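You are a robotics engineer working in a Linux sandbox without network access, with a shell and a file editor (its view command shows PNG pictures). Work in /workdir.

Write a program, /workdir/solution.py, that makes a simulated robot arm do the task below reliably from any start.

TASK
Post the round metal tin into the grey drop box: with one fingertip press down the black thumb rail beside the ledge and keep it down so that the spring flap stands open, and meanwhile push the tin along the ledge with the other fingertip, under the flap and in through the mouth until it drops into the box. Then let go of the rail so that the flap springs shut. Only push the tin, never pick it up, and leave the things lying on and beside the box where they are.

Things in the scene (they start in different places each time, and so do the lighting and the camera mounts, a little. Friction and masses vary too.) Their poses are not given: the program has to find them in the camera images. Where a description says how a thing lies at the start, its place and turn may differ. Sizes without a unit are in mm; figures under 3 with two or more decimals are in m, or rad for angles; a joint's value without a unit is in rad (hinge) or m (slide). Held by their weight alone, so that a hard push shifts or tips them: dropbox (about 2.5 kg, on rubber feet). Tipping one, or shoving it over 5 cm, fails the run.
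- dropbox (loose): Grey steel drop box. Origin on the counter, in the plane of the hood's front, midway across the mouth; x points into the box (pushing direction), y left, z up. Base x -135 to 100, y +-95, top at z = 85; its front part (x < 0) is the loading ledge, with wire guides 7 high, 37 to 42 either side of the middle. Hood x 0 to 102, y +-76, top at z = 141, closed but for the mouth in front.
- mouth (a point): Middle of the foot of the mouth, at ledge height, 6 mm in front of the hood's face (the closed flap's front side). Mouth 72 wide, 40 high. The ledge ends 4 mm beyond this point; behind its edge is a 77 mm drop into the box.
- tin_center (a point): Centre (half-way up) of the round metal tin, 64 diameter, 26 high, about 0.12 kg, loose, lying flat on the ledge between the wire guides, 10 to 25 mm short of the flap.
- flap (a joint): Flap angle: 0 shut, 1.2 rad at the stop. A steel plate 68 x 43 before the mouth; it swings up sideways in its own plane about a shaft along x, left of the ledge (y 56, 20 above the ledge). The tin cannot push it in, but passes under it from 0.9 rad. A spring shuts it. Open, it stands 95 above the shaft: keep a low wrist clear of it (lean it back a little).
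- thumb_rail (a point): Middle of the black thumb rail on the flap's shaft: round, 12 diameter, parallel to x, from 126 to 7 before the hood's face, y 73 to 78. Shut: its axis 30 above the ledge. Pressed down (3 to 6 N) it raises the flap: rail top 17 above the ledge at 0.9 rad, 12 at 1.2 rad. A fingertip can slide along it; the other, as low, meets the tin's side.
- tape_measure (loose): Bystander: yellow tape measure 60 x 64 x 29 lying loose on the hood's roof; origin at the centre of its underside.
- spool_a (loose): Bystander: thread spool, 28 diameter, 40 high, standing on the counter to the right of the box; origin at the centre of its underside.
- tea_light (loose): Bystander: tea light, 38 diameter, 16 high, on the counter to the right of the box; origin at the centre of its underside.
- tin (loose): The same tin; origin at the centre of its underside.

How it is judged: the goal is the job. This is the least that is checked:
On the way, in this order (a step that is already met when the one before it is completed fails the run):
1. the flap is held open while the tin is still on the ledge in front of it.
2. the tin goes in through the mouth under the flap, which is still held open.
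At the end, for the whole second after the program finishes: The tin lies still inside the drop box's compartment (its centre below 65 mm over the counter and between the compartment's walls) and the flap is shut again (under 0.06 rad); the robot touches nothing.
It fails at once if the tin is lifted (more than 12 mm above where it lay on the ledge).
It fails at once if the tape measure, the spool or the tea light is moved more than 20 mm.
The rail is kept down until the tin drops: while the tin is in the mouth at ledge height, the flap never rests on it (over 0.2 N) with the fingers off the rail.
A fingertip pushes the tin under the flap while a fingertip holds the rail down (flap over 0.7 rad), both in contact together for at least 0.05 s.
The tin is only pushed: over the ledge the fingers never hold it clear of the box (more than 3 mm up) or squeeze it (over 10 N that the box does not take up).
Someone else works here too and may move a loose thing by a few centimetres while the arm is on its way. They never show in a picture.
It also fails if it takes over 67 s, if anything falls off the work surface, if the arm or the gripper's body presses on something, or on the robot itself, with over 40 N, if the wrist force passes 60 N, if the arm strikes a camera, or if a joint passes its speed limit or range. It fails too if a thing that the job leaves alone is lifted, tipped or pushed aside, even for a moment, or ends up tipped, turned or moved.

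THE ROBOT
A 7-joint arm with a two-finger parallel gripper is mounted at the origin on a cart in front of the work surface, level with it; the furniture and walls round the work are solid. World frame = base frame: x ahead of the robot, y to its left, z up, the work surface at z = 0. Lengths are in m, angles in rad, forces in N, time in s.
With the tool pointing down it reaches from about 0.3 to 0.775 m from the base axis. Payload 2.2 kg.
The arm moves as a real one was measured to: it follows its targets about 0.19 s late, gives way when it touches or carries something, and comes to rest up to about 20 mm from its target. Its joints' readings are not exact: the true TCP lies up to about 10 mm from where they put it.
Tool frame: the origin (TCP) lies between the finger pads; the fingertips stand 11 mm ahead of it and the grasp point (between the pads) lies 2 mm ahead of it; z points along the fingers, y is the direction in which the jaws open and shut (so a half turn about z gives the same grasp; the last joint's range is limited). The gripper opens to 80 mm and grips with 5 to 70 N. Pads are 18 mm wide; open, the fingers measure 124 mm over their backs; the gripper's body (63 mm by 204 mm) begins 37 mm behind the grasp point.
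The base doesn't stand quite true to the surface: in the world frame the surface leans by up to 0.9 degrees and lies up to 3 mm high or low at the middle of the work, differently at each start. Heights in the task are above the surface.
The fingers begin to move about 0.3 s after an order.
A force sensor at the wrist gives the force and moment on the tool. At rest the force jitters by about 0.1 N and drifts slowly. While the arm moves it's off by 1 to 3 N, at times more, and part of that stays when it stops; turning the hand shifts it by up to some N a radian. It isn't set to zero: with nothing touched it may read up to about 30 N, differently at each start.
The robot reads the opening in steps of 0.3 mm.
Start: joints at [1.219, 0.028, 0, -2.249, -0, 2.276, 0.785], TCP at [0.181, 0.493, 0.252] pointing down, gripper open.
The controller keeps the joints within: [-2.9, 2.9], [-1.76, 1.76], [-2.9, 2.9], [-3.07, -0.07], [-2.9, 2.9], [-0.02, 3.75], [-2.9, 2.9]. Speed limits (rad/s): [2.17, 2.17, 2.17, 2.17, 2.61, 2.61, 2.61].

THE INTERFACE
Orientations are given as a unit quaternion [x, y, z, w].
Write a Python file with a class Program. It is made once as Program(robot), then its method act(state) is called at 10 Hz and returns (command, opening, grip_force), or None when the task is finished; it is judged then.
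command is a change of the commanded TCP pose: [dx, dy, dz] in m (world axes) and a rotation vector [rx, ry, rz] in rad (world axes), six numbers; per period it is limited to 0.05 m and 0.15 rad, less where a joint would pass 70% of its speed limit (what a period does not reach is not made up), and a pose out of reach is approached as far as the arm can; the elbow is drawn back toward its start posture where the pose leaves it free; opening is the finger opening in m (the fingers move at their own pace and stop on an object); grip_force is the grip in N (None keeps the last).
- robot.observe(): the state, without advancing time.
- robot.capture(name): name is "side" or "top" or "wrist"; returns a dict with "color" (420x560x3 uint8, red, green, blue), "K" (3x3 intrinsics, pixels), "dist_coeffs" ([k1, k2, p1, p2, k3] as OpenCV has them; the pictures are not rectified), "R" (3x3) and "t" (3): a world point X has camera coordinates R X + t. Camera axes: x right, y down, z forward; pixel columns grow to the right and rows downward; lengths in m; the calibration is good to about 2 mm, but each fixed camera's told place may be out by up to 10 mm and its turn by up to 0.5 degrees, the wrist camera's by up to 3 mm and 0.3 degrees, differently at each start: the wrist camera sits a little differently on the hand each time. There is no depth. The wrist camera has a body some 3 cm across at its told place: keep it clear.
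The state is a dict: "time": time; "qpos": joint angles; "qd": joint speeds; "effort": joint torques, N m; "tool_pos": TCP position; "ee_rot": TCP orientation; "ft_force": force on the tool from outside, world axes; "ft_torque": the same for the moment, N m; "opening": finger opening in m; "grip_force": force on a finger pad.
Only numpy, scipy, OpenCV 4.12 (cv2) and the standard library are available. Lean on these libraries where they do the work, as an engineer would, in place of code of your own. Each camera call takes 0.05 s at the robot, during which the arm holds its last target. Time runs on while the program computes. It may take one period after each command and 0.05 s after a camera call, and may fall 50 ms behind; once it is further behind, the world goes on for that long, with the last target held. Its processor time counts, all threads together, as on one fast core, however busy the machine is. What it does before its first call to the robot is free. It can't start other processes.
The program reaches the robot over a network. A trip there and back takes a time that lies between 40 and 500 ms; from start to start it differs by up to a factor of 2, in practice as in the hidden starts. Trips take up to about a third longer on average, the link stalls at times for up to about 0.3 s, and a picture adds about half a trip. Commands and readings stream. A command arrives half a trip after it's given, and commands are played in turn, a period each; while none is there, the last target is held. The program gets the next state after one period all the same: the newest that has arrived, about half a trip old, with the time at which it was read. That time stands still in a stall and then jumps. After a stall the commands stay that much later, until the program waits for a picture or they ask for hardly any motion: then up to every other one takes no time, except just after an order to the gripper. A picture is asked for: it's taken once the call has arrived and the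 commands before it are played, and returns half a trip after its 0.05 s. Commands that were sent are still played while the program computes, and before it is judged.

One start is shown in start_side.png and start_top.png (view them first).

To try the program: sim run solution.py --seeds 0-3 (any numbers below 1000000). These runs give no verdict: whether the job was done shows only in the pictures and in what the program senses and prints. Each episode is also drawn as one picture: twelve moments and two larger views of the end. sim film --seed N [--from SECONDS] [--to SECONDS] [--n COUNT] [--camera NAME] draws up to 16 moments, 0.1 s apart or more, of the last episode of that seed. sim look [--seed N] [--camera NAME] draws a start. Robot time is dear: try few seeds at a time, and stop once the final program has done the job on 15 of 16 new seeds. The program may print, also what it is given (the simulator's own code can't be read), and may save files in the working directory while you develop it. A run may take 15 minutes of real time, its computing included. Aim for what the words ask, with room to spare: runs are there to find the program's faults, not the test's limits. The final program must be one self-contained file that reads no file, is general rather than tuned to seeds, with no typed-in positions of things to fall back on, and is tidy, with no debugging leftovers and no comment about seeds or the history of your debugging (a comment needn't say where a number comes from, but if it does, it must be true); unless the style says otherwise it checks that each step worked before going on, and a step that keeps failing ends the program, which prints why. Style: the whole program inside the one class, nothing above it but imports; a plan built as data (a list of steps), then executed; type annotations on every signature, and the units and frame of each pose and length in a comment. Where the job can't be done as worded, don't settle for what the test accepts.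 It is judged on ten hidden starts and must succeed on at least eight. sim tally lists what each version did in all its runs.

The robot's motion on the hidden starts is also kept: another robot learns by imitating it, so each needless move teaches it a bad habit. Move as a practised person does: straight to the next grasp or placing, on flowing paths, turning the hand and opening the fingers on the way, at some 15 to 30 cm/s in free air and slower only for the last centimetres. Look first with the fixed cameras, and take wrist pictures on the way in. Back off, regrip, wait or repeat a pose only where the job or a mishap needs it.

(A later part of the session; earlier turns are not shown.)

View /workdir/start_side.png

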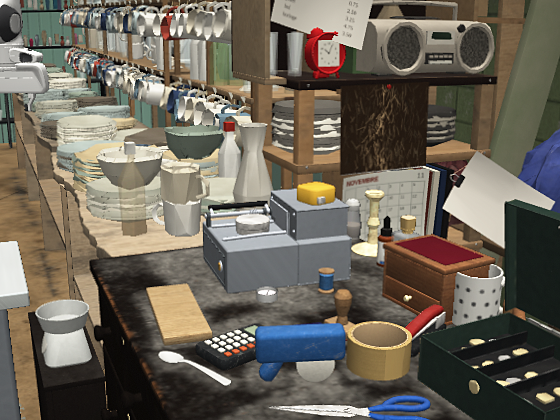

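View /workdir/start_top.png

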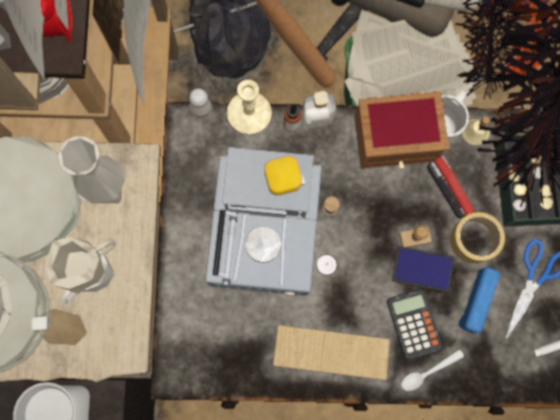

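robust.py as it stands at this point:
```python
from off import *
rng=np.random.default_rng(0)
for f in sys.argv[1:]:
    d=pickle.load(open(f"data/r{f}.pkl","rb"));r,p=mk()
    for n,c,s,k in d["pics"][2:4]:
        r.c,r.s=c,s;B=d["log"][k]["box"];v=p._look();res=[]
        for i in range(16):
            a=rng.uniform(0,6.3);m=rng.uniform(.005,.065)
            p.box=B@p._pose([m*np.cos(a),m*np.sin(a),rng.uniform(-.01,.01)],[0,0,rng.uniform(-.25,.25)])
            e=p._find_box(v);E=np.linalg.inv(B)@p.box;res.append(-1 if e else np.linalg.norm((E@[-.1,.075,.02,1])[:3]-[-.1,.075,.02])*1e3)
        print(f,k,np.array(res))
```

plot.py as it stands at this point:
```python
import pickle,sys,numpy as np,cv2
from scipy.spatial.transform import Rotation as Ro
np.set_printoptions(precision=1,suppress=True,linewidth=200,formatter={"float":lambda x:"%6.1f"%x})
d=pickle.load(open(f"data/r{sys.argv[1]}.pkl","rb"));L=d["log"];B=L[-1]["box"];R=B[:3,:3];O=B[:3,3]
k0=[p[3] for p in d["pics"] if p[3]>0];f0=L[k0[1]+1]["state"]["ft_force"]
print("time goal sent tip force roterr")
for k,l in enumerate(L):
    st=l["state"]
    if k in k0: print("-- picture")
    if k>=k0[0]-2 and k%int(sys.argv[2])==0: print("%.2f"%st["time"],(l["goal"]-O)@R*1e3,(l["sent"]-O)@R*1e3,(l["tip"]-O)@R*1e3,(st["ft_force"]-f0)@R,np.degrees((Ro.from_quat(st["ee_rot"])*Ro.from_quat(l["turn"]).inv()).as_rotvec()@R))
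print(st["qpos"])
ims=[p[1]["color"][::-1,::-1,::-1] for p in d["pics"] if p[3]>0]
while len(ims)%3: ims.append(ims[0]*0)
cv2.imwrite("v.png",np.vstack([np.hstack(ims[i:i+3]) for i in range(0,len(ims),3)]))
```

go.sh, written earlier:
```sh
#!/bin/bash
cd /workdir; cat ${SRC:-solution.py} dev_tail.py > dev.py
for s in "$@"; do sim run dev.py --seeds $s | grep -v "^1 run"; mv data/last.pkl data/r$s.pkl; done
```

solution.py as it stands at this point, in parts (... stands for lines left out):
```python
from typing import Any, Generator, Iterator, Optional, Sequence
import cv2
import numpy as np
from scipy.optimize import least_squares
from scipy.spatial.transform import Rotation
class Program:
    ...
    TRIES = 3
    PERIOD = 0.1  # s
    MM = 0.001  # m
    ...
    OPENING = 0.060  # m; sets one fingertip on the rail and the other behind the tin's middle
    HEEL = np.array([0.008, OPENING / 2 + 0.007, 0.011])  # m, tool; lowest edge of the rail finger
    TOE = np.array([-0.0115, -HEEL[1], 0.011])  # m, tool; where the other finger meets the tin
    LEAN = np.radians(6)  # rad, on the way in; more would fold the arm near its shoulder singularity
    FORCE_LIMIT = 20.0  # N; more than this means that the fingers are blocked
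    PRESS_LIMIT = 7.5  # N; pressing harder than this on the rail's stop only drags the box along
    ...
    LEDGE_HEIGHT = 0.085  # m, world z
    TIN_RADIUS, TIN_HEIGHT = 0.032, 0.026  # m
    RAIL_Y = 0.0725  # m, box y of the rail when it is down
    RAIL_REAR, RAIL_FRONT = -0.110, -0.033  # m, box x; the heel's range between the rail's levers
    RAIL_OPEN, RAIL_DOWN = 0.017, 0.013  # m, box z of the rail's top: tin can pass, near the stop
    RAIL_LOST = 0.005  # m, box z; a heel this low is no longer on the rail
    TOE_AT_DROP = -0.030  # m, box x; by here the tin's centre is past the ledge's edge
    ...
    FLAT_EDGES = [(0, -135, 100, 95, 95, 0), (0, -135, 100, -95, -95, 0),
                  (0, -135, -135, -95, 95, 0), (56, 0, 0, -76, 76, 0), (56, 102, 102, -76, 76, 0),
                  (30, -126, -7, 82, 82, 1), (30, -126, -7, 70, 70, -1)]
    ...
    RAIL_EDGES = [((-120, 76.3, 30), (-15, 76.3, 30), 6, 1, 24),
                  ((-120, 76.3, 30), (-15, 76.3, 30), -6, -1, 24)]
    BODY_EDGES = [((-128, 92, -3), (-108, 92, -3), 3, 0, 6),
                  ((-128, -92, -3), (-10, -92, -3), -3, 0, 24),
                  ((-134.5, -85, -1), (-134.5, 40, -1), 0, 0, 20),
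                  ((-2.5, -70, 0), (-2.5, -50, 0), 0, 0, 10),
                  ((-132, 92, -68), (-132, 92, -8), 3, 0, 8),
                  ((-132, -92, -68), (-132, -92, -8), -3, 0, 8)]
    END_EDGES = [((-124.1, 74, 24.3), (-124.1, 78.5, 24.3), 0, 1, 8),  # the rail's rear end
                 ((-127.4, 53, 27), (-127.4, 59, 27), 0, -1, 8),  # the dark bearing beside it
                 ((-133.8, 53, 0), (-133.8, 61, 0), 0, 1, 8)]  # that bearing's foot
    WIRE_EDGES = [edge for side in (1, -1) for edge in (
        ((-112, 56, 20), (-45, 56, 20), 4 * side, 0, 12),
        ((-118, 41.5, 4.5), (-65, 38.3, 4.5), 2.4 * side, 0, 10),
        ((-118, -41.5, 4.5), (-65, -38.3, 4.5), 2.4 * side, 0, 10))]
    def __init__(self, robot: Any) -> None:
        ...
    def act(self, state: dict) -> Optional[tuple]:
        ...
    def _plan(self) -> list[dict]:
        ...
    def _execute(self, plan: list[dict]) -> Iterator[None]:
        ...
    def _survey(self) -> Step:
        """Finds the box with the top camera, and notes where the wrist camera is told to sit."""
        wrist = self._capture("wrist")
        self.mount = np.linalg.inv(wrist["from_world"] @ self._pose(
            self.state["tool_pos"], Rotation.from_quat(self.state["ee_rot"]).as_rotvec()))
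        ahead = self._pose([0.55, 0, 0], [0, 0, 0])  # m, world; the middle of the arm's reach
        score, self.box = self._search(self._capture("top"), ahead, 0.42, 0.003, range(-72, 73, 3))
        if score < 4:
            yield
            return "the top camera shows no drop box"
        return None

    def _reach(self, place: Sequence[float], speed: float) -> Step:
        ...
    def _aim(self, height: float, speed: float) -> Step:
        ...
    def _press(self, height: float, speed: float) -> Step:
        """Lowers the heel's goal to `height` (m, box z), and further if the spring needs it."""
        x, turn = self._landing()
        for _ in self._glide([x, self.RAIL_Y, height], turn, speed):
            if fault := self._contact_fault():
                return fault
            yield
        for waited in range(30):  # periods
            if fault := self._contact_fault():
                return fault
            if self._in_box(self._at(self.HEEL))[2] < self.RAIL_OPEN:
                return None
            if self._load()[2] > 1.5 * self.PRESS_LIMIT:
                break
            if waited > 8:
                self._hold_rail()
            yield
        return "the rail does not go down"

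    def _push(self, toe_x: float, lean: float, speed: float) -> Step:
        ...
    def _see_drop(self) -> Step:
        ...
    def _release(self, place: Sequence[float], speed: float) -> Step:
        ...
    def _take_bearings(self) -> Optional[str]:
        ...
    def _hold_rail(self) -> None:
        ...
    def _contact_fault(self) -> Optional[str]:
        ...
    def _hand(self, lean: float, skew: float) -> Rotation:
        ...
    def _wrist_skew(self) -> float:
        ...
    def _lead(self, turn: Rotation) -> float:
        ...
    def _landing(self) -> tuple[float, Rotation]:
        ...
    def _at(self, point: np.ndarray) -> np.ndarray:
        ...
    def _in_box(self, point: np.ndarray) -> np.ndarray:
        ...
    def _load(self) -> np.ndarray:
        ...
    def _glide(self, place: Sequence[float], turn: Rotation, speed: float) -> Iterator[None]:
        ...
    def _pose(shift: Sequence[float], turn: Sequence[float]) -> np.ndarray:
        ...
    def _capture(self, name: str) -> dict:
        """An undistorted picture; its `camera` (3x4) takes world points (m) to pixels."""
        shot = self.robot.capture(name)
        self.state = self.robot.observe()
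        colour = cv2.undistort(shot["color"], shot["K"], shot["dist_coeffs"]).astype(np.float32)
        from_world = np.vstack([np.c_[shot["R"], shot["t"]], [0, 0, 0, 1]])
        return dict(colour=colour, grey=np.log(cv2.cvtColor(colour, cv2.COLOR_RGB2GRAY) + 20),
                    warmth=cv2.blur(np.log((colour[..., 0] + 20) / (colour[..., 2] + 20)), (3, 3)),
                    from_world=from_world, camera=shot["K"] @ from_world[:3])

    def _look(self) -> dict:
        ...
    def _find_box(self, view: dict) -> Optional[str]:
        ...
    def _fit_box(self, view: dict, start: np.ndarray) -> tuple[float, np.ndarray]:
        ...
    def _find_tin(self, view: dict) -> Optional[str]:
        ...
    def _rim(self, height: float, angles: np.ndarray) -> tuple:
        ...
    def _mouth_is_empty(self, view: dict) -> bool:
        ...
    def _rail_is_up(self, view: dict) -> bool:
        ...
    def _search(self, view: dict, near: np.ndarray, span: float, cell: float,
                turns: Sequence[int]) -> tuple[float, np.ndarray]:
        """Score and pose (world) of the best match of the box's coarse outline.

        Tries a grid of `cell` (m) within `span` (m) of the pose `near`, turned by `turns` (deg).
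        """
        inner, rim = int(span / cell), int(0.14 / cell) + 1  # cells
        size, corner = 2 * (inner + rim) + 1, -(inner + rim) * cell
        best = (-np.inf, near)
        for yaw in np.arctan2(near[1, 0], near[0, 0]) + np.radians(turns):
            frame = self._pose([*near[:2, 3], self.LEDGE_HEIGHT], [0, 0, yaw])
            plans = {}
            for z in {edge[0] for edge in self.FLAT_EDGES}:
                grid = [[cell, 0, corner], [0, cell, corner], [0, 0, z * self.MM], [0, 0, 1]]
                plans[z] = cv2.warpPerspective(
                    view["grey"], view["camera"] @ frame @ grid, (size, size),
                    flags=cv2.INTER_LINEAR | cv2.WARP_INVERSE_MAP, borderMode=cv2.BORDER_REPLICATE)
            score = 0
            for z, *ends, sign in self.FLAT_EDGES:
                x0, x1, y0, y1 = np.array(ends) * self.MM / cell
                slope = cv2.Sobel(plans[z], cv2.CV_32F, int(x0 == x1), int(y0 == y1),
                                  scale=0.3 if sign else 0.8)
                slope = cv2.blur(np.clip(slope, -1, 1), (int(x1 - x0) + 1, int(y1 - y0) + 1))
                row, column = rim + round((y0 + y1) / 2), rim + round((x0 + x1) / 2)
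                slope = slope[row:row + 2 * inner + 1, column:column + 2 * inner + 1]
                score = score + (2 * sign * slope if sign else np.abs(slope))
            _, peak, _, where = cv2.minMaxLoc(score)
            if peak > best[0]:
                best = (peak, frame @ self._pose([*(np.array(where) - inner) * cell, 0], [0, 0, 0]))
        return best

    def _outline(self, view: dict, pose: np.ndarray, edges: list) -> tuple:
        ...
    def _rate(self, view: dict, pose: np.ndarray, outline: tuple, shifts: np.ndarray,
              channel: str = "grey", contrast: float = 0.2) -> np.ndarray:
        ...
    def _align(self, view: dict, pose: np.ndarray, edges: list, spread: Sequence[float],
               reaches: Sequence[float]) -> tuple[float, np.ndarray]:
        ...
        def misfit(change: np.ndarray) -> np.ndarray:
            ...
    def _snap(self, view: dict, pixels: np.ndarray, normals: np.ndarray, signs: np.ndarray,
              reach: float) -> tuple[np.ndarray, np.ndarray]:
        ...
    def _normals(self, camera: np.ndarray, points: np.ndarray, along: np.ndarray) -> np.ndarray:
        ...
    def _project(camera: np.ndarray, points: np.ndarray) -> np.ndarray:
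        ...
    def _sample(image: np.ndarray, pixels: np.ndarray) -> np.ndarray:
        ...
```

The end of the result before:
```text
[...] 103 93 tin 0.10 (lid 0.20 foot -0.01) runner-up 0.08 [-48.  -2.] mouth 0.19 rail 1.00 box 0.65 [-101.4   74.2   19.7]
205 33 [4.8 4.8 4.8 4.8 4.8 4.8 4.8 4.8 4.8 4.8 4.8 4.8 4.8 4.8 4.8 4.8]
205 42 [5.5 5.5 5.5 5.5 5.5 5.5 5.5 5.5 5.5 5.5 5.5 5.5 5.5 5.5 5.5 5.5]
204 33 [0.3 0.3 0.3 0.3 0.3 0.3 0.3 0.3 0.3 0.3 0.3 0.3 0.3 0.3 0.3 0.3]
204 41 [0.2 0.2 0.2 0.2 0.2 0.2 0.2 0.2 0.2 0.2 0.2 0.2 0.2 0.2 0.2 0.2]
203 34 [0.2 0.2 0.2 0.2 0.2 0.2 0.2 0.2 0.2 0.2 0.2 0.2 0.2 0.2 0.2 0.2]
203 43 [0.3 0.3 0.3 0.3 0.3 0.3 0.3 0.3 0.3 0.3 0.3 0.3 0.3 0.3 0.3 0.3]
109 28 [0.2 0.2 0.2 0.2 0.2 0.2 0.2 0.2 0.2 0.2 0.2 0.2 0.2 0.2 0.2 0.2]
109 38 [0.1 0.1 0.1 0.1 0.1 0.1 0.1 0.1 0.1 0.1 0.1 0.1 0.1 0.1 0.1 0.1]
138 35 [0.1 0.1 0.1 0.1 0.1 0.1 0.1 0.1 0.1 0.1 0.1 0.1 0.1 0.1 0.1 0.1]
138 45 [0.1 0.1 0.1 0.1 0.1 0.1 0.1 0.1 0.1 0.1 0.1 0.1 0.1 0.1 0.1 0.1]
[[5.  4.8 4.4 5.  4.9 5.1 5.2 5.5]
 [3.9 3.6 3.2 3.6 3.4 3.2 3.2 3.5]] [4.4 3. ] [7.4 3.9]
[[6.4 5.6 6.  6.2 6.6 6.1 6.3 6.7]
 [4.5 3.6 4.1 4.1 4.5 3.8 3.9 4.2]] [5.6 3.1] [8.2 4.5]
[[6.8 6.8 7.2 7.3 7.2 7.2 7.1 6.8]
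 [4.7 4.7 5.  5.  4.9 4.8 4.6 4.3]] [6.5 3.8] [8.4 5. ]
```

```bash
cd /workdir; cat > edit.py <<'E'
s=open("solution.py").read()
def rep(a,b):
    global s
    assert s.count(a)==1,a
    s=s.replace(a,b)
rep('''        best = (-np.inf, near)
''','''        paint = view["grey"] - 3 * view["warmth"]  # the blue-grey box stands out bright in this
        best = (-np.inf, near)
''')
rep('''view["grey"], view["camera"] @ frame @ grid''','''paint, view["camera"] @ frame @ grid''')
rep("if score < 4:","if score < 4.5:")
rep('''        """An undistorted picture; its `camera` (3x4) takes world points (m) to pixels."""
''','''        """An undistorted picture, with its log brightness `grey` and log red/blue `warmth`.

        `from_world` (4x4) takes world points (m) to the camera's frame, `camera` (3x4) to pixels.
        """
''')
open("solution.py","w").write(s)
E
python3 edit.py; python3 robust.py 205 204 203 202 201 200 109 138 103 0 | awk '{print $1,$2,$3,$4,$5,$6,$7,$8,$9,$10,$11,$12,$13,$14,$15,$16,$17,$18,$19}'
# mishap rehearsal: top estimate 4.5 cm / 8 deg wrong, and the first press deliberately misses the rail
cat solution.py > mishap.py; cat >> mishap.py <<'E'
_P=Program
class Program(_P):
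    missed=False
    def _survey(self):
        f=yield from super()._survey()
        self.box=self.box@self._pose([.035,-.028,0],[0,0,.14]); return f
    def _press(self,height,speed):
        if not self.missed: self.missed=True; self.RAIL_Y=_P.RAIL_Y+.014
        f=yield from super()._press(height,speed)
        self.RAIL_Y=_P.RAIL_Y
        return f
E
SRC=mishap.py ./go.sh 205; python3 plot.py 205 2
```

```text
205 33 [4.8 4.8 4.8 4.8 4.8 4.8 4.8 4.8 4.8 4.8 4.8 4.8 4.8 4.8 4.8 4.8] 
205 42 [5.5 5.5 5.5 5.5 5.5 5.5 5.5 5.5 5.5 5.5 5.5 5.5 5.5 5.5 5.5 5.5] 
204 33 [0.3 0.3 0.3 0.3 0.3 0.3 0.3 0.3 0.3 0.3 0.3 0.3 0.3 0.3 0.3 0.3] 
204 41 [ 0.2 0.2 0.2 0.2 0.2 0.2 0.2 0.2 0.2 0.2 -1. -1. 0.2 0.2  
0.2 0.2]                 
203 34 [0.2 0.2 0.2 0.2 0.2 0.2 0.2 0.2 0.2 0.2 0.2 0.2 0.2 0.2 0.2 0.2] 
203 43 [0.3 0.3 0.3 0.3 0.3 0.3 0.3 0.3 0.3 0.3 0.3 0.3 0.3 0.3 0.3 0.3] 
202 34 [0. 0.1 0. 0.5 0.1 0.1 0.1 0.1 0.1 0.5 0. 0.1 0.1 0.5 0.1 0.1] 
202 43 [0.1 0.2 0.2 0.2 0.2 0.2 0.2 0.2 0.2 0.2 0.2 0.2 0.2 0.2 0.2 0.2] 
201 30 [0.3 0.3 0.3 0.3 0.3 0.3 0.2 0.3 0.3 0.3 0.3 0.3 0.3 0.3 0.3 0.3] 
201 39 [0.3 0.3 0.2 0.3 0.2 0.3 0.3 0.3 0.3 0.3 0.3 0.3 0.2 0.3 0.2 0.2] 
200 32 [0.1 0.1 0.1 0.1 0.1 0.1 0.1 0.1 0.1 0.1 0.1 0.1 0.1 0.1 0.1 0.1] 
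200 41 [0.2 0.2 0.2 0.2 0.2 0.2 0.2 0.2 0.2 0.2 0.2 0.2 0.2 0.2 0.2 0.2] 
109 28 [0.2 0.2 0.2 0.2 0.2 0.2 0.2 0.2 0.2 0.2 0.2 0.2 0.2 0.2 0.2 0.2] 
109 38 [0.1 0.1 0.1 0.1 0.1 0.1 0.1 0.1 0.1 0.1 0.1 0.1 0.1 0.1 0.1 0.1] 
138 35 [0.1 0.1 0.1 0.1 0.1 0.1 0.1 0.1 0.1 0.1 0.1 0.1 0.1 0.1 0.1 0.1] 
138 45 [0.1 0.1 0.1 0.1 0.1 0.1 0.1 0.1 0.1 0.1 0.1 0.1 0.1 0.1 0.1 0.1] 
103 31 [0.5 0.5 0.5 0.5 0.5 0.5 0.5 0.5 0.5 0.5 0.5 0.5 0.5 0.5 0.5 0.5] 
103 41 [0.2 0.2 0.2 0.2 0.2 0.2 0.2 0.2 0.2 0.2 0.2 0.2 0.2 0.2 0.2 0.2] 
0 36 [0.2 0.2 0.2 0.2 0.2 0.2 0.2 0.1 0.1 0.2 0.2 0.1 0.2 0.2 0.2 0.2] 
0 66 [-1 -1 -1 -1 -1 -1 -1 -1 -1 -1 -1 -1 -1 -1 -1 -1] 
seed 205: ran (17.86 s, 1.02 s of it while the program computed)
  peaks (forces smoothed over 0.04 s; joint_speed as a share of its limit): {'wrist_N': 11.49, 'joint_speed': 0.46}
  printed:
    Step 'push' failed: the fingertip has slipped off the rail.
    Step 'reach' failed: the wrist camera cannot make out the box.
    Step 'reach' failed: the wrist camera cannot make out the box.
    Step 'reach' failed: the wrist camera cannot make out the box.
    Giving up after 3 tries.
seed 205 drawn, picture: /workdir/pics/film_29_205.png
time goal sent tip force roterr
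5.12 [ -96.2   33.2   91.4] [ -96.2   33.2   91.4] [-111.7  177.6  142.4] [  -0.1    0.6   -1.1] [  -0.6    2.1  -17.5]
-- picture
6.28 [-101.0   35.5   90.1] [ -97.1   36.8   91.4] [-100.1   33.5   90.1] [   0.1    0.1    0.1] [  -0.6    1.9   -0.1]
6.48 [-105.2   51.3   86.8] [-101.3   52.6   88.1] [-100.1   33.5   90.1] [   0.3    0.1   -0.1] [  -0.4    2.2    2.2]
6.68 [-109.7   67.5   69.5] [-105.8   68.8   70.8] [-100.1   33.5   90.1] [   0.2    0.3   -0.1] [  -0.2    2.6    5.5]
6.88 [-110.8   70.6   53.2] [-106.9   72.0   54.4] [-100.1   34.0   90.0] [  -0.1   -0.1   -0.1] [  -0.0    2.9    7.7]
7.08 [-110.9   70.8   49.5] [-106.9   72.1   50.7] [ -99.6   39.3   89.5] [   0.3   -0.5    0.4] [   0.3    2.8    8.3]
-- picture
8.10 [-109.6   74.1   49.1] [-106.9   73.4   50.6] [-109.6   72.3   49.3] [   0.0    0.0    0.0] [   0.3    1.8    0.7]
8.31 [-109.5   79.0   46.0] [-106.7   78.3   47.5] [-109.6   72.4   49.3] [  -0.3   -0.1    0.0] [   0.3    1.8    0.6]
8.50 [-109.5   82.9   37.8] [-106.7   82.2   39.3] [-109.6   72.4   49.3] [  -0.2   -0.1    0.1] [   0.3    1.8    0.5]
8.71 [-109.6   84.8   28.7] [-106.8   84.1   30.1] [-109.6   72.7   49.1] [  -0.2   -0.0   -0.0] [   0.3    1.8    0.4]
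8.91 [-109.7   85.9   19.4] [-107.0   85.2   20.8] [-109.7   74.6   48.7] [  -0.2   -0.3    0.3] [   0.3    1.8    0.2]
9.11 [-109.9   86.4   10.3] [-107.1   85.6   11.7] [-109.7   79.6   47.4] [   0.5    0.0    0.2] [   0.4    1.7    0.2]
9.29 [-110.0   86.5    4.3] [-107.2   85.8    5.8] [-109.8   83.5   41.1] [  -0.2   -0.2    0.4] [   0.4    1.6    0.2]
9.51 [-110.0   86.5    3.0] [-107.3   85.8    4.5] [-109.9   87.0   32.3] [  -0.5    1.4    2.3] [   0.4    1.5    0.4]
9.71 [-110.0   86.5    3.0] [-107.3   85.8    4.5] [-110.0   89.3   25.2] [   0.1    1.5    2.4] [   0.5    1.4    0.6]
9.90 [-109.7   86.4    3.0] [-107.0   85.7    4.5] [-110.2   89.6   16.7] [   0.2    0.9    2.6] [   0.5    1.4    0.7]
10.11 [-105.5   85.7    3.0] [-102.7   84.9    4.5] [-110.4   88.2    9.9] [   0.1    1.3    2.0] [   0.3    2.0    0.6]
10.31 [ -95.5   83.8    3.0] [ -92.8   83.1    4.5] [-110.9   88.8    8.0] [   0.2    1.8    1.7] [   0.3    3.7    0.5]
10.51 [ -83.9   81.7    3.0] [ -81.1   80.9    4.5] [-111.2   89.9    7.8] [   0.1    2.6    1.3] [   0.4    5.6    0.5]
10.71 [ -72.3   79.5    3.0] [ -69.5   78.8    4.5] [-111.1   90.1    7.8] [  -1.2    2.0    1.3] [   0.4    7.4    0.4]
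10.90 [ -60.7   77.3    3.0] [ -57.9   76.6    4.5] [-109.5   90.2    7.3] [  -2.2    2.8    1.0] [   0.3    8.7    0.4]
11.11 [ -49.1   75.2    3.0] [ -46.3   73.9    4.5] [-104.6   90.2    6.0] [  -3.5    3.7    1.2] [   0.4    9.2    0.4]
11.30 [ -39.1   73.3    3.0] [ -36.4   71.0    4.5] [ -96.7   90.2    5.1] [  -3.8    4.5    0.8] [   0.4    9.3    0.4]
11.49 [ -40.9   72.8    8.2] [ -38.2   70.5    9.7] [ -87.1   90.1    4.6] [  -5.3    5.2    0.9] [   0.4    7.5    0.5]
11.70 [ -62.2   72.7   31.6] [ -59.5   70.4   33.1] [ -76.3   89.7    3.7] [  -5.5    5.8    0.5] [   0.4    2.8    0.6]
11.91 [ -94.0   72.6   66.4] [ -91.2   70.3   67.9] [ -65.6   88.8    2.5] [  -6.3    6.2    0.2] [   0.5   -3.3    0.6]
12.11 [-115.3   72.5   89.8] [-112.5   70.2   91.3] [ -58.3   87.6    1.1] [  -8.9    7.0    3.0] [   0.6   -7.3    0.5]
12.31 [-120.0   72.5   95.0] [-117.3   70.2   96.5] [ -58.1   87.9    1.8] [  -6.5    6.7   -1.8] [   0.5   -8.0    0.7]
-- picture
13.41 [-113.3   71.5   93.7] [-119.2   70.5   96.8] [-112.7   71.1   92.2] [   0.2    0.5   -0.2] [   0.5    0.2    0.1]
13.61 [-118.0   72.2   94.6] [-124.0   71.2   97.7] [-112.7   71.1   92.1] [   0.1    0.3   -0.0] [   0.5    0.2    0.1]
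13.81 [-120.0   72.5   95.0] [-125.9   71.5   98.1] [-112.7   71.1   92.1] [   0.1    0.2   -0.0] [   0.5    0.2    0.1]
-- picture
14.91 [-119.7   72.6   91.9] [-126.0   71.5   99.0] [-119.8   72.6   91.2] [   0.2   -0.5    0.3] [   0.4    0.6    0.5]
15.11 [-119.9   72.5   94.1] [-126.3   71.4  101.2] [-119.9   72.6   91.1] [   0.1   -0.3    0.0] [   0.4    0.6    0.5]
15.31 [-120.0   72.5   95.0] [-126.4   71.4  102.1] [-119.9   72.6   91.1] [   0.1   -0.5    0.2] [   0.4    0.6    0.5]
-- picture
[  -0.3    0.2   -0.1   -2.3    0.0    2.6   -2.3]
```

```bash
cd /workdir; cat > edit.py <<'E'
s=open("solution.py").read()
def rep(a,b):
    global s
    assert s.count(a)==1,a
    s=s.replace(a,b)
rep('''            if self._in_box(self._at(self.HEEL))[2] < self.RAIL_OPEN:
                return None
''','''            _, y, z = self._in_box(self._at(self.HEEL))  # m, box
            if z < self.RAIL_OPEN:
                return None if abs(y - self.RAIL_Y) < 0.01 else "the fingertip is off the rail's top"
''')
open("solution.py","w").write(s)
E
python3 edit.py; { cat solution.py; sed -n '/^_P=Program/,$p' mishap.py; } > m2.py; SRC=m2.py ./go.sh 205; python3 summ.py 205; ./go.sh 206 207 208; python3 summ.py 206 207 208; cat solution.py
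```

```text
seed 205: ran (17.86 s, 1.02 s of it while the program computed)
  peaks (forces smoothed over 0.04 s; joint_speed as a share of its limit): {'wrist_N': 11.49, 'joint_speed': 0.46}
  printed:
    Step 'push' failed: the fingertip has slipped off the rail.
    Step 'reach' failed: the wrist camera cannot make out the box.
    Step 'reach' failed: the wrist camera cannot make out the box.
    Step 'reach' failed: the wrist camera cannot make out the box.
    Giving up after 3 tries.
seed 205 drawn, picture: /workdir/pics/film_30_205.png
205: pics 7 top-err 38 7deg look-err 2.0 tin [-53.  -2.] | y@touch 71.2 ymax 71.2 heelx -111 gap 6.8 | push y 71.1..72.6 z 91.0..93.4 Fz 0.5 Fx -0.5 | toe -100 max -92 heelmax -111 q7 -2.57 | sup [0.56, 0.32, 0.86, 0.56, 0.28, 0.9] mouth 0.42 rail 0.01 shift [ 3.2 -4.  -6.9]
seed 206: ran (14.62 s, 0.71 s of it while the program computed)
  peaks (forces smoothed over 0.04 s; joint_speed as a share of its limit): {'wrist_N': 6.27, 'joint_speed': 0.46}
  printed:
    The tin is in the box and the flap is shut.
seed 206 drawn, picture: /workdir/pics/film_31_206.png
seed 207: ran (14.84 s, 0.67 s of it while the program computed)
  peaks (forces smoothed over 0.04 s; joint_speed as a share of its limit): {'wrist_N': 5.66, 'joint_speed': 0.47}
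  printed:
    The tin is in the box and the flap is shut.
seed 207 drawn, picture: /workdir/pics/film_32_207.png
seed 208: ran (14.55 s, 0.63 s of it while the program computed)
  peaks (forces smoothed over 0.04 s; joint_speed as a share of its limit): {'wrist_N': 13.28, 'joint_speed': 0.51}
  printed:
    The tin is in the box and the flap is shut.
seed 208 drawn, picture: /workdir/pics/film_33_208.png
206: pics 6 top-err 12 -2deg look-err 1.3 tin [-48.  -2.] | y@touch 75.1 ymax 76.8 heelx -107 gap 7.8 | push y 72.0..73.2 z 10.7..12.8 Fz 6.7 Fx -5.4 | toe -20 max -19 heelmax -39 q7 -2.25 | sup [0.74, 0.29, 0.77, 0.75, 0.28, 0.82] mouth 0.03 rail 1.00 shift [-0.7 -0.6  0.7]
207: pics 6 top-err 12 -2deg look-err 0.7 tin [-49.  -1.] | y@touch 73.9 ymax 77.0 heelx -105 gap 6.4 | push y 72.4..73.1 z 10.7..12.1 Fz 6.6 Fx -5.0 | toe -17 max -15 heelmax -33 q7 -2.61 | sup [0.65, 0.22, 0.88, 0.68, 0.19, 0.87] mouth 0.00 rail 1.00 shift [-0.3 -0.3 -0. ]
208: pics 6 top-err 6 -1deg look-err 1.1 tin [-47.   1.] | y@touch 74.3 ymax 78.7 heelx -106 gap 8.2 | push y 72.3..75.4 z 10.7..12.5 Fz 9.9 Fx -8.4 | toe -22 max -21 heelmax -39 q7 -2.52 | sup [0.71, 0.19, 0.92, 0.62, 0.22, 0.9] mouth 0.03 rail 1.00 shift [-0.3 -0.2  0.2]
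from typing import Any, Generator, Iterator, Optional, Sequence

import cv2
import numpy as np
from scipy.optimize import least_squares
from scipy.spatial.transform import Rotation


class Program:
    """Posts the tin: the left fingertip slides along the thumb rail, the right one pushes the tin.

    The hand leans back from the flap, with the wrist camera trailing, so the camera sees the
    ledge and both fingertips at once. The arm is soft: a target below the rail's stop keeps the
    rail down with a few newtons.

    Frames (poses are 4x4 matrices with their translation in m):
      world  the base frame, as the joint readings give it
      box    origin on top of the ledge, in the plane of the hood's front, midway across the
             mouth; x into the box, y left, z up
      tool   origin at the TCP; z along the fingers, y along the jaws, x towards the camera
    """

    # A step yields once per control period and returns None, or the reason why it failed.
    Step = Generator[None, None, Optional[str]]
    TRIES = 3
    PERIOD = 0.1  # s
    MM = 0.001  # m

    # The hand.
    OPENING = 0.060  # m; sets one fingertip on the rail and the other behind the tin's middle
    HEEL = np.array([0.008, OPENING / 2 + 0.007, 0.011])  # m, tool; lowest edge of the rail finger
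    TOE = np.array([-0.0115, -HEEL[1], 0.011])  # m, tool; where the other finger meets the tin
    LEAN = np.radians(6)  # rad, on the way in; more would fold the arm near its shoulder singularity
    FORCE_LIMIT = 20.0  # N; more than this means that the fingers are blocked
    PRESS_LIMIT = 7.5  # N; pressing harder than this on the rail's stop only drags the box along

    # The box and the tin.
    LEDGE_HEIGHT = 0.085  # m, world z
    TIN_RADIUS, TIN_HEIGHT = 0.032, 0.026  # m
    RAIL_Y = 0.0725  # m, box y of the rail when it is down
    RAIL_REAR, RAIL_FRONT = -0.110, -0.033  # m, box x; the heel's range between the rail's levers
    RAIL_OPEN, RAIL_DOWN = 0.017, 0.013  # m, box z of the rail's top: tin can pass, near the stop
    RAIL_LOST = 0.005  # m, box z; a heel this low is no longer on the rail
    TOE_AT_DROP = -0.030  # m, box x; by here the tin's centre is past the ledge's edge

    # Coarse outline seen from above, in mm in the box frame: (z, x0, x1, y0, y1, sign), where sign
    # is +1 if the picture gets brighter towards +y, -1 if darker, 0 if that is not known.
    FLAT_EDGES = [(0, -135, 100, 95, 95, 0), (0, -135, 100, -95, -95, 0),
                  (0, -135, -135, -95, 95, 0), (56, 0, 0, -76, 76, 0), (56, 102, 102, -76, 76, 0),
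                  (30, -126, -7, 82, 82, 1), (30, -126, -7, 70, 70, -1)]

    # Fine outlines, each one side of a rod, in mm in the box frame: (start, end, radius, sign,
    # samples). The radius is positive for the left side, as seen looking from start to end; sign
    # is +1 if the picture gets brighter towards the left, -1 if darker, 0 if that is not known.
    RAIL_EDGES = [((-120, 76.3, 30), (-15, 76.3, 30), 6, 1, 24),
                  ((-120, 76.3, 30), (-15, 76.3, 30), -6, -1, 24)]
    BODY_EDGES = [((-128, 92, -3), (-108, 92, -3), 3, 0, 6),
                  ((-128, -92, -3), (-10, -92, -3), -3, 0, 24),
                  ((-134.5, -85, -1), (-134.5, 40, -1), 0, 0, 20),
                  ((-2.5, -70, 0), (-2.5, -50, 0), 0, 0, 10),
                  ((-132, 92, -68), (-132, 92, -8), 3, 0, 8),
                  ((-132, -92, -68), (-132, -92, -8), -3, 0, 8)]
    END_EDGES = [((-124.1, 74, 24.3), (-124.1, 78.5, 24.3), 0, 1, 8),  # the rail's rear end
                 ((-127.4, 53, 27), (-127.4, 59, 27), 0, -1, 8),  # the dark bearing beside it
                 ((-133.8, 53, 0), (-133.8, 61, 0), 0, 1, 8)]  # that bearing's foot
    WIRE_EDGES = [edge for side in (1, -1) for edge in (
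        ((-112, 56, 20), (-45, 56, 20), 4 * side, 0, 12),
        ((-118, 41.5, 4.5), (-65, 38.3, 4.5), 2.4 * side, 0, 10),
        ((-118, -41.5, 4.5), (-65, -38.3, 4.5), 2.4 * side, 0, 10))]

    def __init__(self, robot: Any) -> None:
        cv2.setNumThreads(1)
        self.robot = robot
        self.state: dict = {}
        self.box = np.eye(4)  # pose of the box in the world
        self.tin = np.zeros(2)  # m, box x and y of the tin's centre
        self.mount = np.eye(4)  # told pose of the wrist camera in the tool frame
        self.goal = np.zeros(3)  # m, world; where the heel should be
        self.sag = np.zeros(3)  # m, world; how far the heel settles from its command
        self.turn = Rotation.identity()  # commanded orientation of the tool in the world
        self.sent: Optional[tuple] = None  # last commanded TCP place (m) and orientation, world
        self.free_force = np.zeros(3)  # N, world; the wrist's reading with nothing touched
        self.steps = self._execute(self._plan())

    def act(self, state: dict) -> Optional[tuple]:
        self.state = state
        if self.sent is None:
            self.goal, self.turn = self._at(self.HEEL), Rotation.from_quat(state["ee_rot"])
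            self.sent = (state["tool_pos"], self.turn)
        try:
            next(self.steps)
        except StopIteration:
            return None
        last_tcp, last_turn = self.sent
        tcp = self.goal - self.sag - self.turn.apply(self.HEEL)  # m, world
        self.sent = (tcp, self.turn)
        return np.r_[tcp - last_tcp, (self.turn * last_turn.inv()).as_rotvec()], self.OPENING, None

    # ------------------------------------------------------------------ the plan

    def _plan(self) -> list[dict]:
        """Steps in order; `retry` is where to resume if one fails.

        Places and heights are the heel's, in m in the box frame; speeds in m/s; leans in rad.
        """
        return [
            dict(name="survey", do=self._survey, retry="survey", args={}),
            dict(name="reach", do=self._reach, retry="reach",
                 args=dict(place=(-0.120, self.RAIL_Y, 0.095), speed=0.30)),
            dict(name="aim", do=self._aim, retry="reach", args=dict(height=0.050, speed=0.15)),
            dict(name="press", do=self._press, retry="reach", args=dict(height=0.003, speed=0.05)),
            dict(name="push", do=self._push, retry="reach",
                 args=dict(toe_x=-0.016, lean=np.radians(18), speed=0.06)),
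            dict(name="drop", do=self._see_drop, retry="drop", args={}),
            dict(name="release", do=self._release, retry="release",
                 args=dict(place=(-0.080, self.RAIL_Y, 0.075), speed=0.15)),
        ]

    def _execute(self, plan: list[dict]) -> Iterator[None]:
        names = [step["name"] for step in plan]
        failures = dict.fromkeys(names, 0)
        index = 0
        while index < len(plan):
            step = plan[index]
            fault = yield from step["do"](**step["args"])
            if fault is None:
                index += 1
                continue
            failures[step["name"]] += 1
            print(f"Step '{step['name']}' failed: {fault}.")
            if failures[step["name"]] == self.TRIES:
                print(f"Giving up after {self.TRIES} tries.")
                if index >= names.index("press"):
                    clear = self._in_box(self.goal) + [-0.02, 0, 0.07]  # m, box
                    yield from self._glide(clear, self.turn, 0.1)
                return
            index = names.index(step["retry"])
        print("The tin is in the box and the flap is shut.")

    # ------------------------------------------------------------------ the steps

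    def _survey(self) -> Step:
        """Finds the box with the top camera, and notes where the wrist camera is told to sit."""
        wrist = self._capture("wrist")
        self.mount = np.linalg.inv(wrist["from_world"] @ self._pose(
            self.state["tool_pos"], Rotation.from_quat(self.state["ee_rot"]).as_rotvec()))
        ahead = self._pose([0.55, 0, 0], [0, 0, 0])  # m, world; the middle of the arm's reach
        score, self.box = self._search(self._capture("top"), ahead, 0.42, 0.003, range(-72, 73, 3))
        if score < 4.5:
            yield
            return "the top camera shows no drop box"
        return None

    def _reach(self, place: Sequence[float], speed: float) -> Step:
        """Goes to `place` (m, box) at `speed` (m/s) and looks at the ledge."""
        yield from self._glide(place, self._hand(self.LEAN, self._wrist_skew()), speed)
        return self._take_bearings()

    def _aim(self, height: float, speed: float) -> Step:
        """Brings the heel to `height` (m, box z) over its landing place and checks the aim."""
        x, turn = self._landing()
        yield from self._glide([x, self.RAIL_Y, height], turn, speed)
        fault = self._take_bearings()
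        if fault:
            return fault
        x, _ = self._landing()
        miss = self._in_box(self.goal)[:2] - [x, self.RAIL_Y]  # m, box
        if not (-0.012 < miss[0] < 0.005 and abs(miss[1]) < 0.008):
            return f"the fingertip is {np.linalg.norm(miss) / self.MM:.0f} mm off its mark"
        if x < self.RAIL_REAR - 0.008:
            return "there is no room for a fingertip behind the tin"
        return None

    def _press(self, height: float, speed: float) -> Step:
        """Lowers the heel's goal to `height` (m, box z), and further if the spring needs it."""
        x, turn = self._landing()
        for _ in self._glide([x, self.RAIL_Y, height], turn, speed):
            if fault := self._contact_fault():
                return fault
            yield
        for waited in range(30):  # periods
            if fault := self._contact_fault():
                return fault
            _, y, z = self._in_box(self._at(self.HEEL))  # m, box
            if z < self.RAIL_OPEN:
                return None if abs(y - self.RAIL_Y) < 0.01 else "the fingertip is off the rail's top"
            if self._load()[2] > 1.5 * self.PRESS_LIMIT:
                break
            if waited > 8:
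                self._hold_rail()
            yield
        return "the rail does not go down"

    def _push(self, toe_x: float, lean: float, speed: float) -> Step:
        """Slides along the rail, leaning back to `lean` (rad) to keep the hand clear of the flap.

        The toe is sent to `toe_x` (m, box x); friction stops it some millimetres short of that.
        """
        start_x, _, height = self._in_box(self.goal)  # m, box
        turn = self._hand(lean, min(self._wrist_skew(), np.radians(4)))
        end_x = min(toe_x - self._lead(turn), self.RAIL_FRONT)  # m, box
        for _ in self._glide([end_x, self.RAIL_Y, height], turn, speed):
            if fault := self._contact_fault():
                return fault
            x, y, _ = self._in_box(self._at(self.HEEL))
            if x > start_x + 0.005:
                self.sag = self.sag + 0.03 * (y - self.RAIL_Y) * self.box[:3, 1]
                self._hold_rail()
            yield
        return None

    def _see_drop(self) -> Step:
        """Holds the rail down until the toe has arrived and the mouth is seen to be empty."""
        for waited in range(20):  # periods
            if self._in_box(self._at(self.TOE))[0] > self.TOE_AT_DROP or self._contact_fault():
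                break
            if waited > 8:
                self.goal = self.goal + 0.001 * self.box[:3, 0]
            self._hold_rail()
            yield
        if self._mouth_is_empty(self._look()):
            return None
        yield from self._glide(self._in_box(self.goal) + [0.003, 0, 0], self.turn, 0.02)
        return "the tin is still in the mouth"

    def _release(self, place: Sequence[float], speed: float) -> Step:
        """Lifts off to `place` (m, box) and checks that the rail has come all the way up."""
        # Take back the lead that friction has built up, or the hand would spring at the flap.
        forward = self.box[:3, 0]
        self.goal = self.goal - ((self.goal - self._at(self.HEEL)) @ forward) * forward
        yield from self._glide(place, self.turn, speed)
        return None if self._rail_is_up(self._look()) else "the flap has not shut"

    def _take_bearings(self) -> Optional[str]:
        """With the hand at rest in free air: finds box and tin, notes sag and idle wrist force."""
        view = self._look()
        commanded = self.goal - self.sag
        self.goal = self._at(self.HEEL)
        self.sag = self.goal - commanded
        self.free_force = self.state["ft_force"]
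        return self._find_box(view) or self._find_tin(view)

    def _hold_rail(self) -> None:
< truncated lines 272-309 >
...0.4))  # rad
        turn = self._hand(self.LEAN, max(skew, self._wrist_skew()))
        return toe_x - self._lead(turn), turn

    def _at(self, point: np.ndarray) -> np.ndarray:
        """Measured place (m, world) of a point of the hand (m, tool)."""
        return self.state["tool_pos"] + Rotation.from_quat(self.state["ee_rot"]).apply(point)

    def _in_box(self, point: np.ndarray) -> np.ndarray:
        """A world point (m) in the box frame (m)."""
        return self.box[:3, :3].T @ (point - self.box[:3, 3])

    def _load(self) -> np.ndarray:
        """Contact force on the hand (N, world)."""
        return self.state["ft_force"] - self.free_force

    def _glide(self, place: Sequence[float], turn: Rotation, speed: float) -> Iterator[None]:
        """Leads the heel to `place` (m, box) at up to `speed` (m/s) and the tool to `turn` (world).

        A short move is straight, or curves in to end upright if it goes down. A long one arches
        over the things on the way and swings round the base, so that the elbow keeps its posture.
        """
        start, start_turn = self.goal, self.turn
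        end = self.box[:3, :3] @ place + self.box[:3, 3]  # m, world
        distance = np.linalg.norm(end - start)  # m
        if distance > 0.3:
            middle = (start + end) / 2
            bend = middle + distance * np.r_[0.5 * middle[:2] / np.linalg.norm(middle[:2]), 0.2]
        else:
            bend = np.r_[end[:2], max(start[2], end[2])]
        u = np.linspace(0, 1, 50)[:, None]
        path = (1 - u) ** 2 * start + 2 * u * (1 - u) * bend + u ** 2 * end  # m, world
        length = np.r_[0, np.linalg.norm(np.diff(path, axis=0), axis=1).cumsum()]  # m
        swing = (turn * start_turn.inv()).as_rotvec()  # rad, world
        cruise = max(length[-1] / speed, np.linalg.norm(swing) / 0.7, self.PERIOD)  # s
        pace = np.convolve(np.ones(int(np.ceil(cruise / self.PERIOD))), np.hanning(8)[1:-1])
        for share in pace.cumsum() / pace.sum():
            self.goal = np.array([np.interp(share * length[-1], length, axis) for axis in path.T])
            self.turn = Rotation.from_rotvec(share * swing) * start_turn
            yield

    @staticmethod
    def _pose(shift: Sequence[float], turn: Sequence[float]) -> np.ndarray:
        """Pose from a translation (m) and a rotation vector (rad)."""
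        pose = np.eye(4)
        pose[:3, :3], pose[:3, 3] = Rotation.from_rotvec(turn).as_matrix(), shift
        return pose

    # ------------------------------------------------------------------ finding things

    def _capture(self, name: str) -> dict:
        """An undistorted picture, with its log brightness `grey` and log red/blue `warmth`.

        `from_world` (4x4) takes world points (m) to the camera's frame, `camera` (3x4) to pixels.
        """
        shot = self.robot.capture(name)
        self.state = self.robot.observe()
        colour = cv2.undistort(shot["color"], shot["K"], shot["dist_coeffs"]).astype(np.float32)
        from_world = np.vstack([np.c_[shot["R"], shot["t"]], [0, 0, 0, 1]])
        return dict(colour=colour, grey=np.log(cv2.cvtColor(colour, cv2.COLOR_RGB2GRAY) + 20),
                    warmth=cv2.blur(np.log((colour[..., 0] + 20) / (colour[..., 2] + 20)), (3, 3)),
                    from_world=from_world, camera=shot["K"] @ from_world[:3])

    def _look(self) -> dict:
        """A wrist picture, its camera's place corrected by where the finger pads show in it."""
        view = self._capture("wrist")
        tool = np.linalg.inv(self.mount @ view["from_world"])  # pose in the world
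        half = self.state["opening"] / 2 / self.MM
        pads = [edge for side in (1, -1) for edge in (  # mm, tool; laid out like RAIL_EDGES
            ((7.8, side * (half + 9.7), -4), (7.1, side * (half + 10), 8), 0, -side, 10),
            ((7.8, side * (half + 2), -5.8), (7.8, side * (half + 7), -5.8), 0, -side, 6),
            ((6, side * (half + 8.6), -5.8), (-8, side * (half + 8.6), -5.8), 0, side, 10))]
        shifts = np.mgrid[-5:5.1:0.5, -5:5.1:0.5, -4:4.1:2].reshape(3, -1).T * self.MM  # m, tool
        shift = shifts[self._rate(view, tool, self._outline(view, tool, pads), shifts).argmax()]
        support, seen = self._align(view, tool @ self._pose(shift, [0, 0, 0]), pads,
                                    [0.005, 0.005, 0.005, 0, 0, 0], (3, 2))
        if support > 0.6:
            view["camera"] = view["camera"] @ seen @ np.linalg.inv(tool)
        return view

    def _find_box(self, view: dict) -> Optional[str]:
        """Fits the box to a wrist picture from its last pose and, if in doubt, from a search too."""
        support, box = self._fit_box(view, self.box)
        if support < 0.9 and (support < 0.75 or np.linalg.norm(self._in_box(box[:3, 3])) > 0.004):
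            _, found = self._search(view, self.box, 0.08, 0.002, range(-24, 25, 3))
            other_support, other = self._fit_box(view, found)
            if other_support > support:
                support, box = other_support, other
        if support < 0.65:
            return "the wrist camera cannot make out the box"
        self.box = box
        return None

    def _fit_box(self, view: dict, start: np.ndarray) -> tuple[float, np.ndarray]:
        """Share of edges that fit, and the box's pose (world), beginning from the pose `start`.

        The bold edges pull the pose in. The rail's end and its bearing, which show in any light,
        then fix it lengthwise, and all edges together sharpen it.
        """
        bold = self.RAIL_EDGES + self.BODY_EDGES
        _, box = self._align(view, start, bold, [0.01, 0.01, 0.01, 0, 0, 0.03], (20, 12, 6))
        shifts = np.mgrid[-30:30.1:0.5, -1:2, 0:1].reshape(3, -1).T * self.MM  # m, box
        scores = self._rate(view, box, self._outline(view, box, self.END_EDGES), shifts, "grey", 0.7)
        box = box @ self._pose(shifts[scores.argmax()] * [1, 0, 0], [0, 0, 0])
        return self._align(view, box, bold + self.END_EDGES + self.WIRE_EDGES,
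                           [0.005] * 5 + [0.02], (4, 2.5, 2))

    def _find_tin(self, view: dict) -> Optional[str]:
        """Finds the tin by its bright lid, and by its foot, which is less blue than the ledge."""
        centres = np.mgrid[-112:-9, -12:13, 0:1].reshape(3, -1).T * self.MM  # m, box
        lid = self._rim(self.TIN_HEIGHT - 0.0005, np.linspace(0, 2 * np.pi, 48, endpoint=False))
        foot = self._rim(0, np.pi * np.linspace(0.6, 1.4, 24))
        scores = (self._rate(view, self.box, lid, centres)
                  + self._rate(view, self.box, foot, centres, "warmth", 0.06)) / 2
        if scores.max() < 0.35:
            return "the tin is not on the ledge"
        self.tin = centres[scores.argmax(), :2]
        return None

    def _rim(self, height: float, angles: np.ndarray) -> tuple:
        """Outline round the tin at `height` (m), about the middle of its underside."""
        ring = np.c_[np.cos(angles), np.sin(angles), np.zeros_like(angles)]
        return self.TIN_RADIUS * ring + [0, 0, height], np.cross([0, 0, 1], ring), np.ones(len(ring))

    def _mouth_is_empty(self, view: dict) -> bool:
        """The empty mouth is no brighter than the hood's face beside it; the tin is."""
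        mouth = np.mgrid[-2:-1, 12:29:2, 8:27:2].T.reshape(1, -1, 3) * self.MM  # m, box
        face = np.mgrid[-2:-1, -70:-57:2, 3:11].T.reshape(1, -1, 3) * self.MM  # m, box
        inside, beside = (self._sample(view["grey"], self._project(view["camera"] @ self.box, part))
                          for part in (mouth, face))
        return np.median(inside) < np.median(beside) + 0.3

    def _rail_is_up(self, view: dict) -> bool:
        """Whether the rail shows where it stands with the flap shut."""
        shifts = np.mgrid[0:1, -2.5:2.6:0.25, 0:1].reshape(3, -1).T * self.MM  # m, box
        outline = self._outline(view, self.box, self.RAIL_EDGES)
        return self._rate(view, self.box, outline, shifts).max() > 0.6

    # ------------------------------------------------------------------ edge matching

    def _search(self, view: dict, near: np.ndarray, span: float, cell: float,
                turns: Sequence[int]) -> tuple[float, np.ndarray]:
        """Score and pose (world) of the best match of the box's coarse outline.

        Tries a grid of `cell` (m) within `span` (m) of the pose `near`, turned by `turns` (deg).
        """
        inner, rim = int(span / cell), int(0.14 / cell) + 1  # cells
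        size, corner = 2 * (inner + rim) + 1, -(inner + rim) * cell
        paint = view["grey"] - 3 * view["warmth"]  # the blue-grey box stands out bright in this
        best = (-np.inf, near)
        for yaw in np.arctan2(near[1, 0], near[0, 0]) + np.radians(turns):
            frame = self._pose([*near[:2, 3], self.LEDGE_HEIGHT], [0, 0, yaw])
            plans = {}
            for z in {edge[0] for edge in self.FLAT_EDGES}:
                grid = [[cell, 0, corner], [0, cell, corner], [0, 0, z * self.MM], [0, 0, 1]]
                plans[z] = cv2.warpPerspective(
                    paint, view["camera"] @ frame @ grid, (size, size),
                    flags=cv2.INTER_LINEAR | cv2.WARP_INVERSE_MAP, borderMode=cv2.BORDER_REPLICATE)
            score = 0
            for z, *ends, sign in self.FLAT_EDGES:
                x0, x1, y0, y1 = np.array(ends) * self.MM / cell
                slope = cv2.Sobel(plans[z], cv2.CV_32F, int(x0 == x1), int(y0 == y1),
                                  scale=0.3 if sign else 0.8)
                slope = cv2.blur(np.clip(slope, -1, 1), (int(x1 - x0) + 1, int(y1 - y0) + 1))
                row, column = rim + round((y0 + y1) / 2), rim + round((x0 + x1) / 2)
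                slope = slope[row:row + 2 * inner + 1, column:column + 2 * inner + 1]
                score = score + (2 * sign * slope if sign else np.abs(slope))
            _, peak, _, where = cv2.minMaxLoc(score)
            if peak > best[0]:
                best = (peak, frame @ self._pose([*(np.array(where) - inner) * cell, 0], [0, 0, 0]))
        return best

    def _outline(self, view: dict, pose: np.ndarray, edges: list) -> tuple:
        """Points (m), directions and signs along `edges`, in the frame whose world pose is `pose`."""
        camera = view["camera"] @ pose
        eye = -np.linalg.solve(camera[:, :3], camera[:, 3])
        parts = []
        for start, end, radius, sign, count in edges:
            axis = np.linspace(start, end, count) * self.MM
            along = np.tile((axis[-1] - axis[0]) / np.linalg.norm(axis[-1] - axis[0]), (count, 1))
            left = np.cross(along, axis - eye)
            left /= np.linalg.norm(left, axis=1, keepdims=True)
            parts.append((axis + radius * self.MM * left, along, np.full(count, sign)))
        return tuple(np.concatenate(part) for part in zip(*parts))

    def _rate(self, view: dict, pose: np.ndarray, outline: tuple, shifts: np.ndarray,
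              channel: str = "grey", contrast: float = 0.2) -> np.ndarray:
        """Scores an outline at each of `shifts` (m, frame of the world pose `pose`).

        The score is 1 if `channel` steps the right way by `contrast` or more all along it.
        """
        points, along, signs = outline
        camera = view["camera"] @ pose
        normals = self._normals(camera, points + shifts.mean(axis=0), along)
        pixels = self._project(camera, points + shifts[:, None])
        step = (self._sample(view[channel], pixels + 1.5 * normals)
                - self._sample(view[channel], pixels - 1.5 * normals))
        return np.clip(signs * step / contrast, -1, 1).mean(axis=1)

    def _align(self, view: dict, pose: np.ndarray, edges: list, spread: Sequence[float],
               reaches: Sequence[float]) -> tuple[float, np.ndarray]:
        """Share of the edge points that fit, and the pose (world) that lays them on the picture.

        `spread` is the doubt in the pose (3 x m, 3 x rad, own frame); there is one round for each
        of `reaches` (pixels).
        """
        def misfit(change: np.ndarray) -> np.ndarray:
            moved = self._project(camera @ self._pose(*np.split(change * spread, 2)), points)
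            return np.r_[((moved - found) * normals).sum(axis=1)[seen], change]

        for reach in reaches:
            camera = view["camera"] @ pose
            points, along, signs = self._outline(view, pose, edges)
            normals = self._normals(camera, points, along)
            found, seen = self._snap(view, self._project(camera, points), normals, signs, reach)
            fit = least_squares(misfit, np.zeros(6), loss="cauchy", f_scale=max(0.5, reach / 5),
                                max_nfev=8)
            pose = pose @ self._pose(*np.split(fit.x * spread, 2))
        return np.sum(np.abs(fit.fun[:-6]) < 1) / len(points), pose

    def _snap(self, view: dict, pixels: np.ndarray, normals: np.ndarray, signs: np.ndarray,
              reach: float) -> tuple[np.ndarray, np.ndarray]:
        """The best edge within `reach` (pixels) along each normal, and whether there is one."""
        offsets = np.arange(-reach - 1, reach + 1.25, 0.5)
        across = pixels[:, None] + offsets[:, None] * normals[:, None]
        tangents = normals[:, None, ::-1] * [1, -1]
        profile = sum(self._sample(view["colour"], across + k * tangents) for k in (-1, 0, 1)) / 3
        step, offsets = profile[:, 3:] - profile[:, :-3], (offsets[3:] + offsets[:-3]) / 2
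        strength = np.linalg.norm(step, axis=2) * (signs[:, None] * step.sum(axis=2) >= 0)
        peaks = (strength[:, 1:-1] >= strength[:, :-2]) & (strength[:, 1:-1] > strength[:, 2:])
        rating = peaks * np.sqrt(strength[:, 1:-1]) * np.exp(-0.5 * (offsets[1:-1] / reach) ** 2)
        best = rating.argmax(axis=1) + 1
        before, top, after = (strength[np.arange(len(best)), best + k] for k in (-1, 0, 1))
        between = np.clip((before - after) / np.minimum(before - 2 * top + after, -1e-6), -1, 1)
        inside = ((pixels > 3) & (pixels < np.array(view["grey"].shape[::-1]) - 4)).all(axis=1)
        found = pixels + (offsets[best] + 0.25 * between)[:, None] * normals
        return found, inside & peaks.any(axis=1) & (top > 8)

    def _normals(self, camera: np.ndarray, points: np.ndarray, along: np.ndarray) -> np.ndarray:
        """Unit vectors in the picture that point to the left of an outline."""
        tangents = self._project(camera, points + self.MM * along) - self._project(camera, points)
        return tangents[:, ::-1] * [1, -1] / np.linalg.norm(tangents, axis=1, keepdims=True)

    @staticmethod
    def _project(camera: np.ndarray, points: np.ndarray) -> np.ndarray:
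        pixels = points @ camera[:, :3].T + camera[:, 3]
        return pixels[..., :2] / pixels[..., 2:]

    @staticmethod
    def _sample(image: np.ndarray, pixels: np.ndarray) -> np.ndarray:
        return cv2.remap(image, pixels.astype(np.float32), None, cv2.INTER_LINEAR,
                         borderMode=cv2.BORDER_REPLICATE)
```

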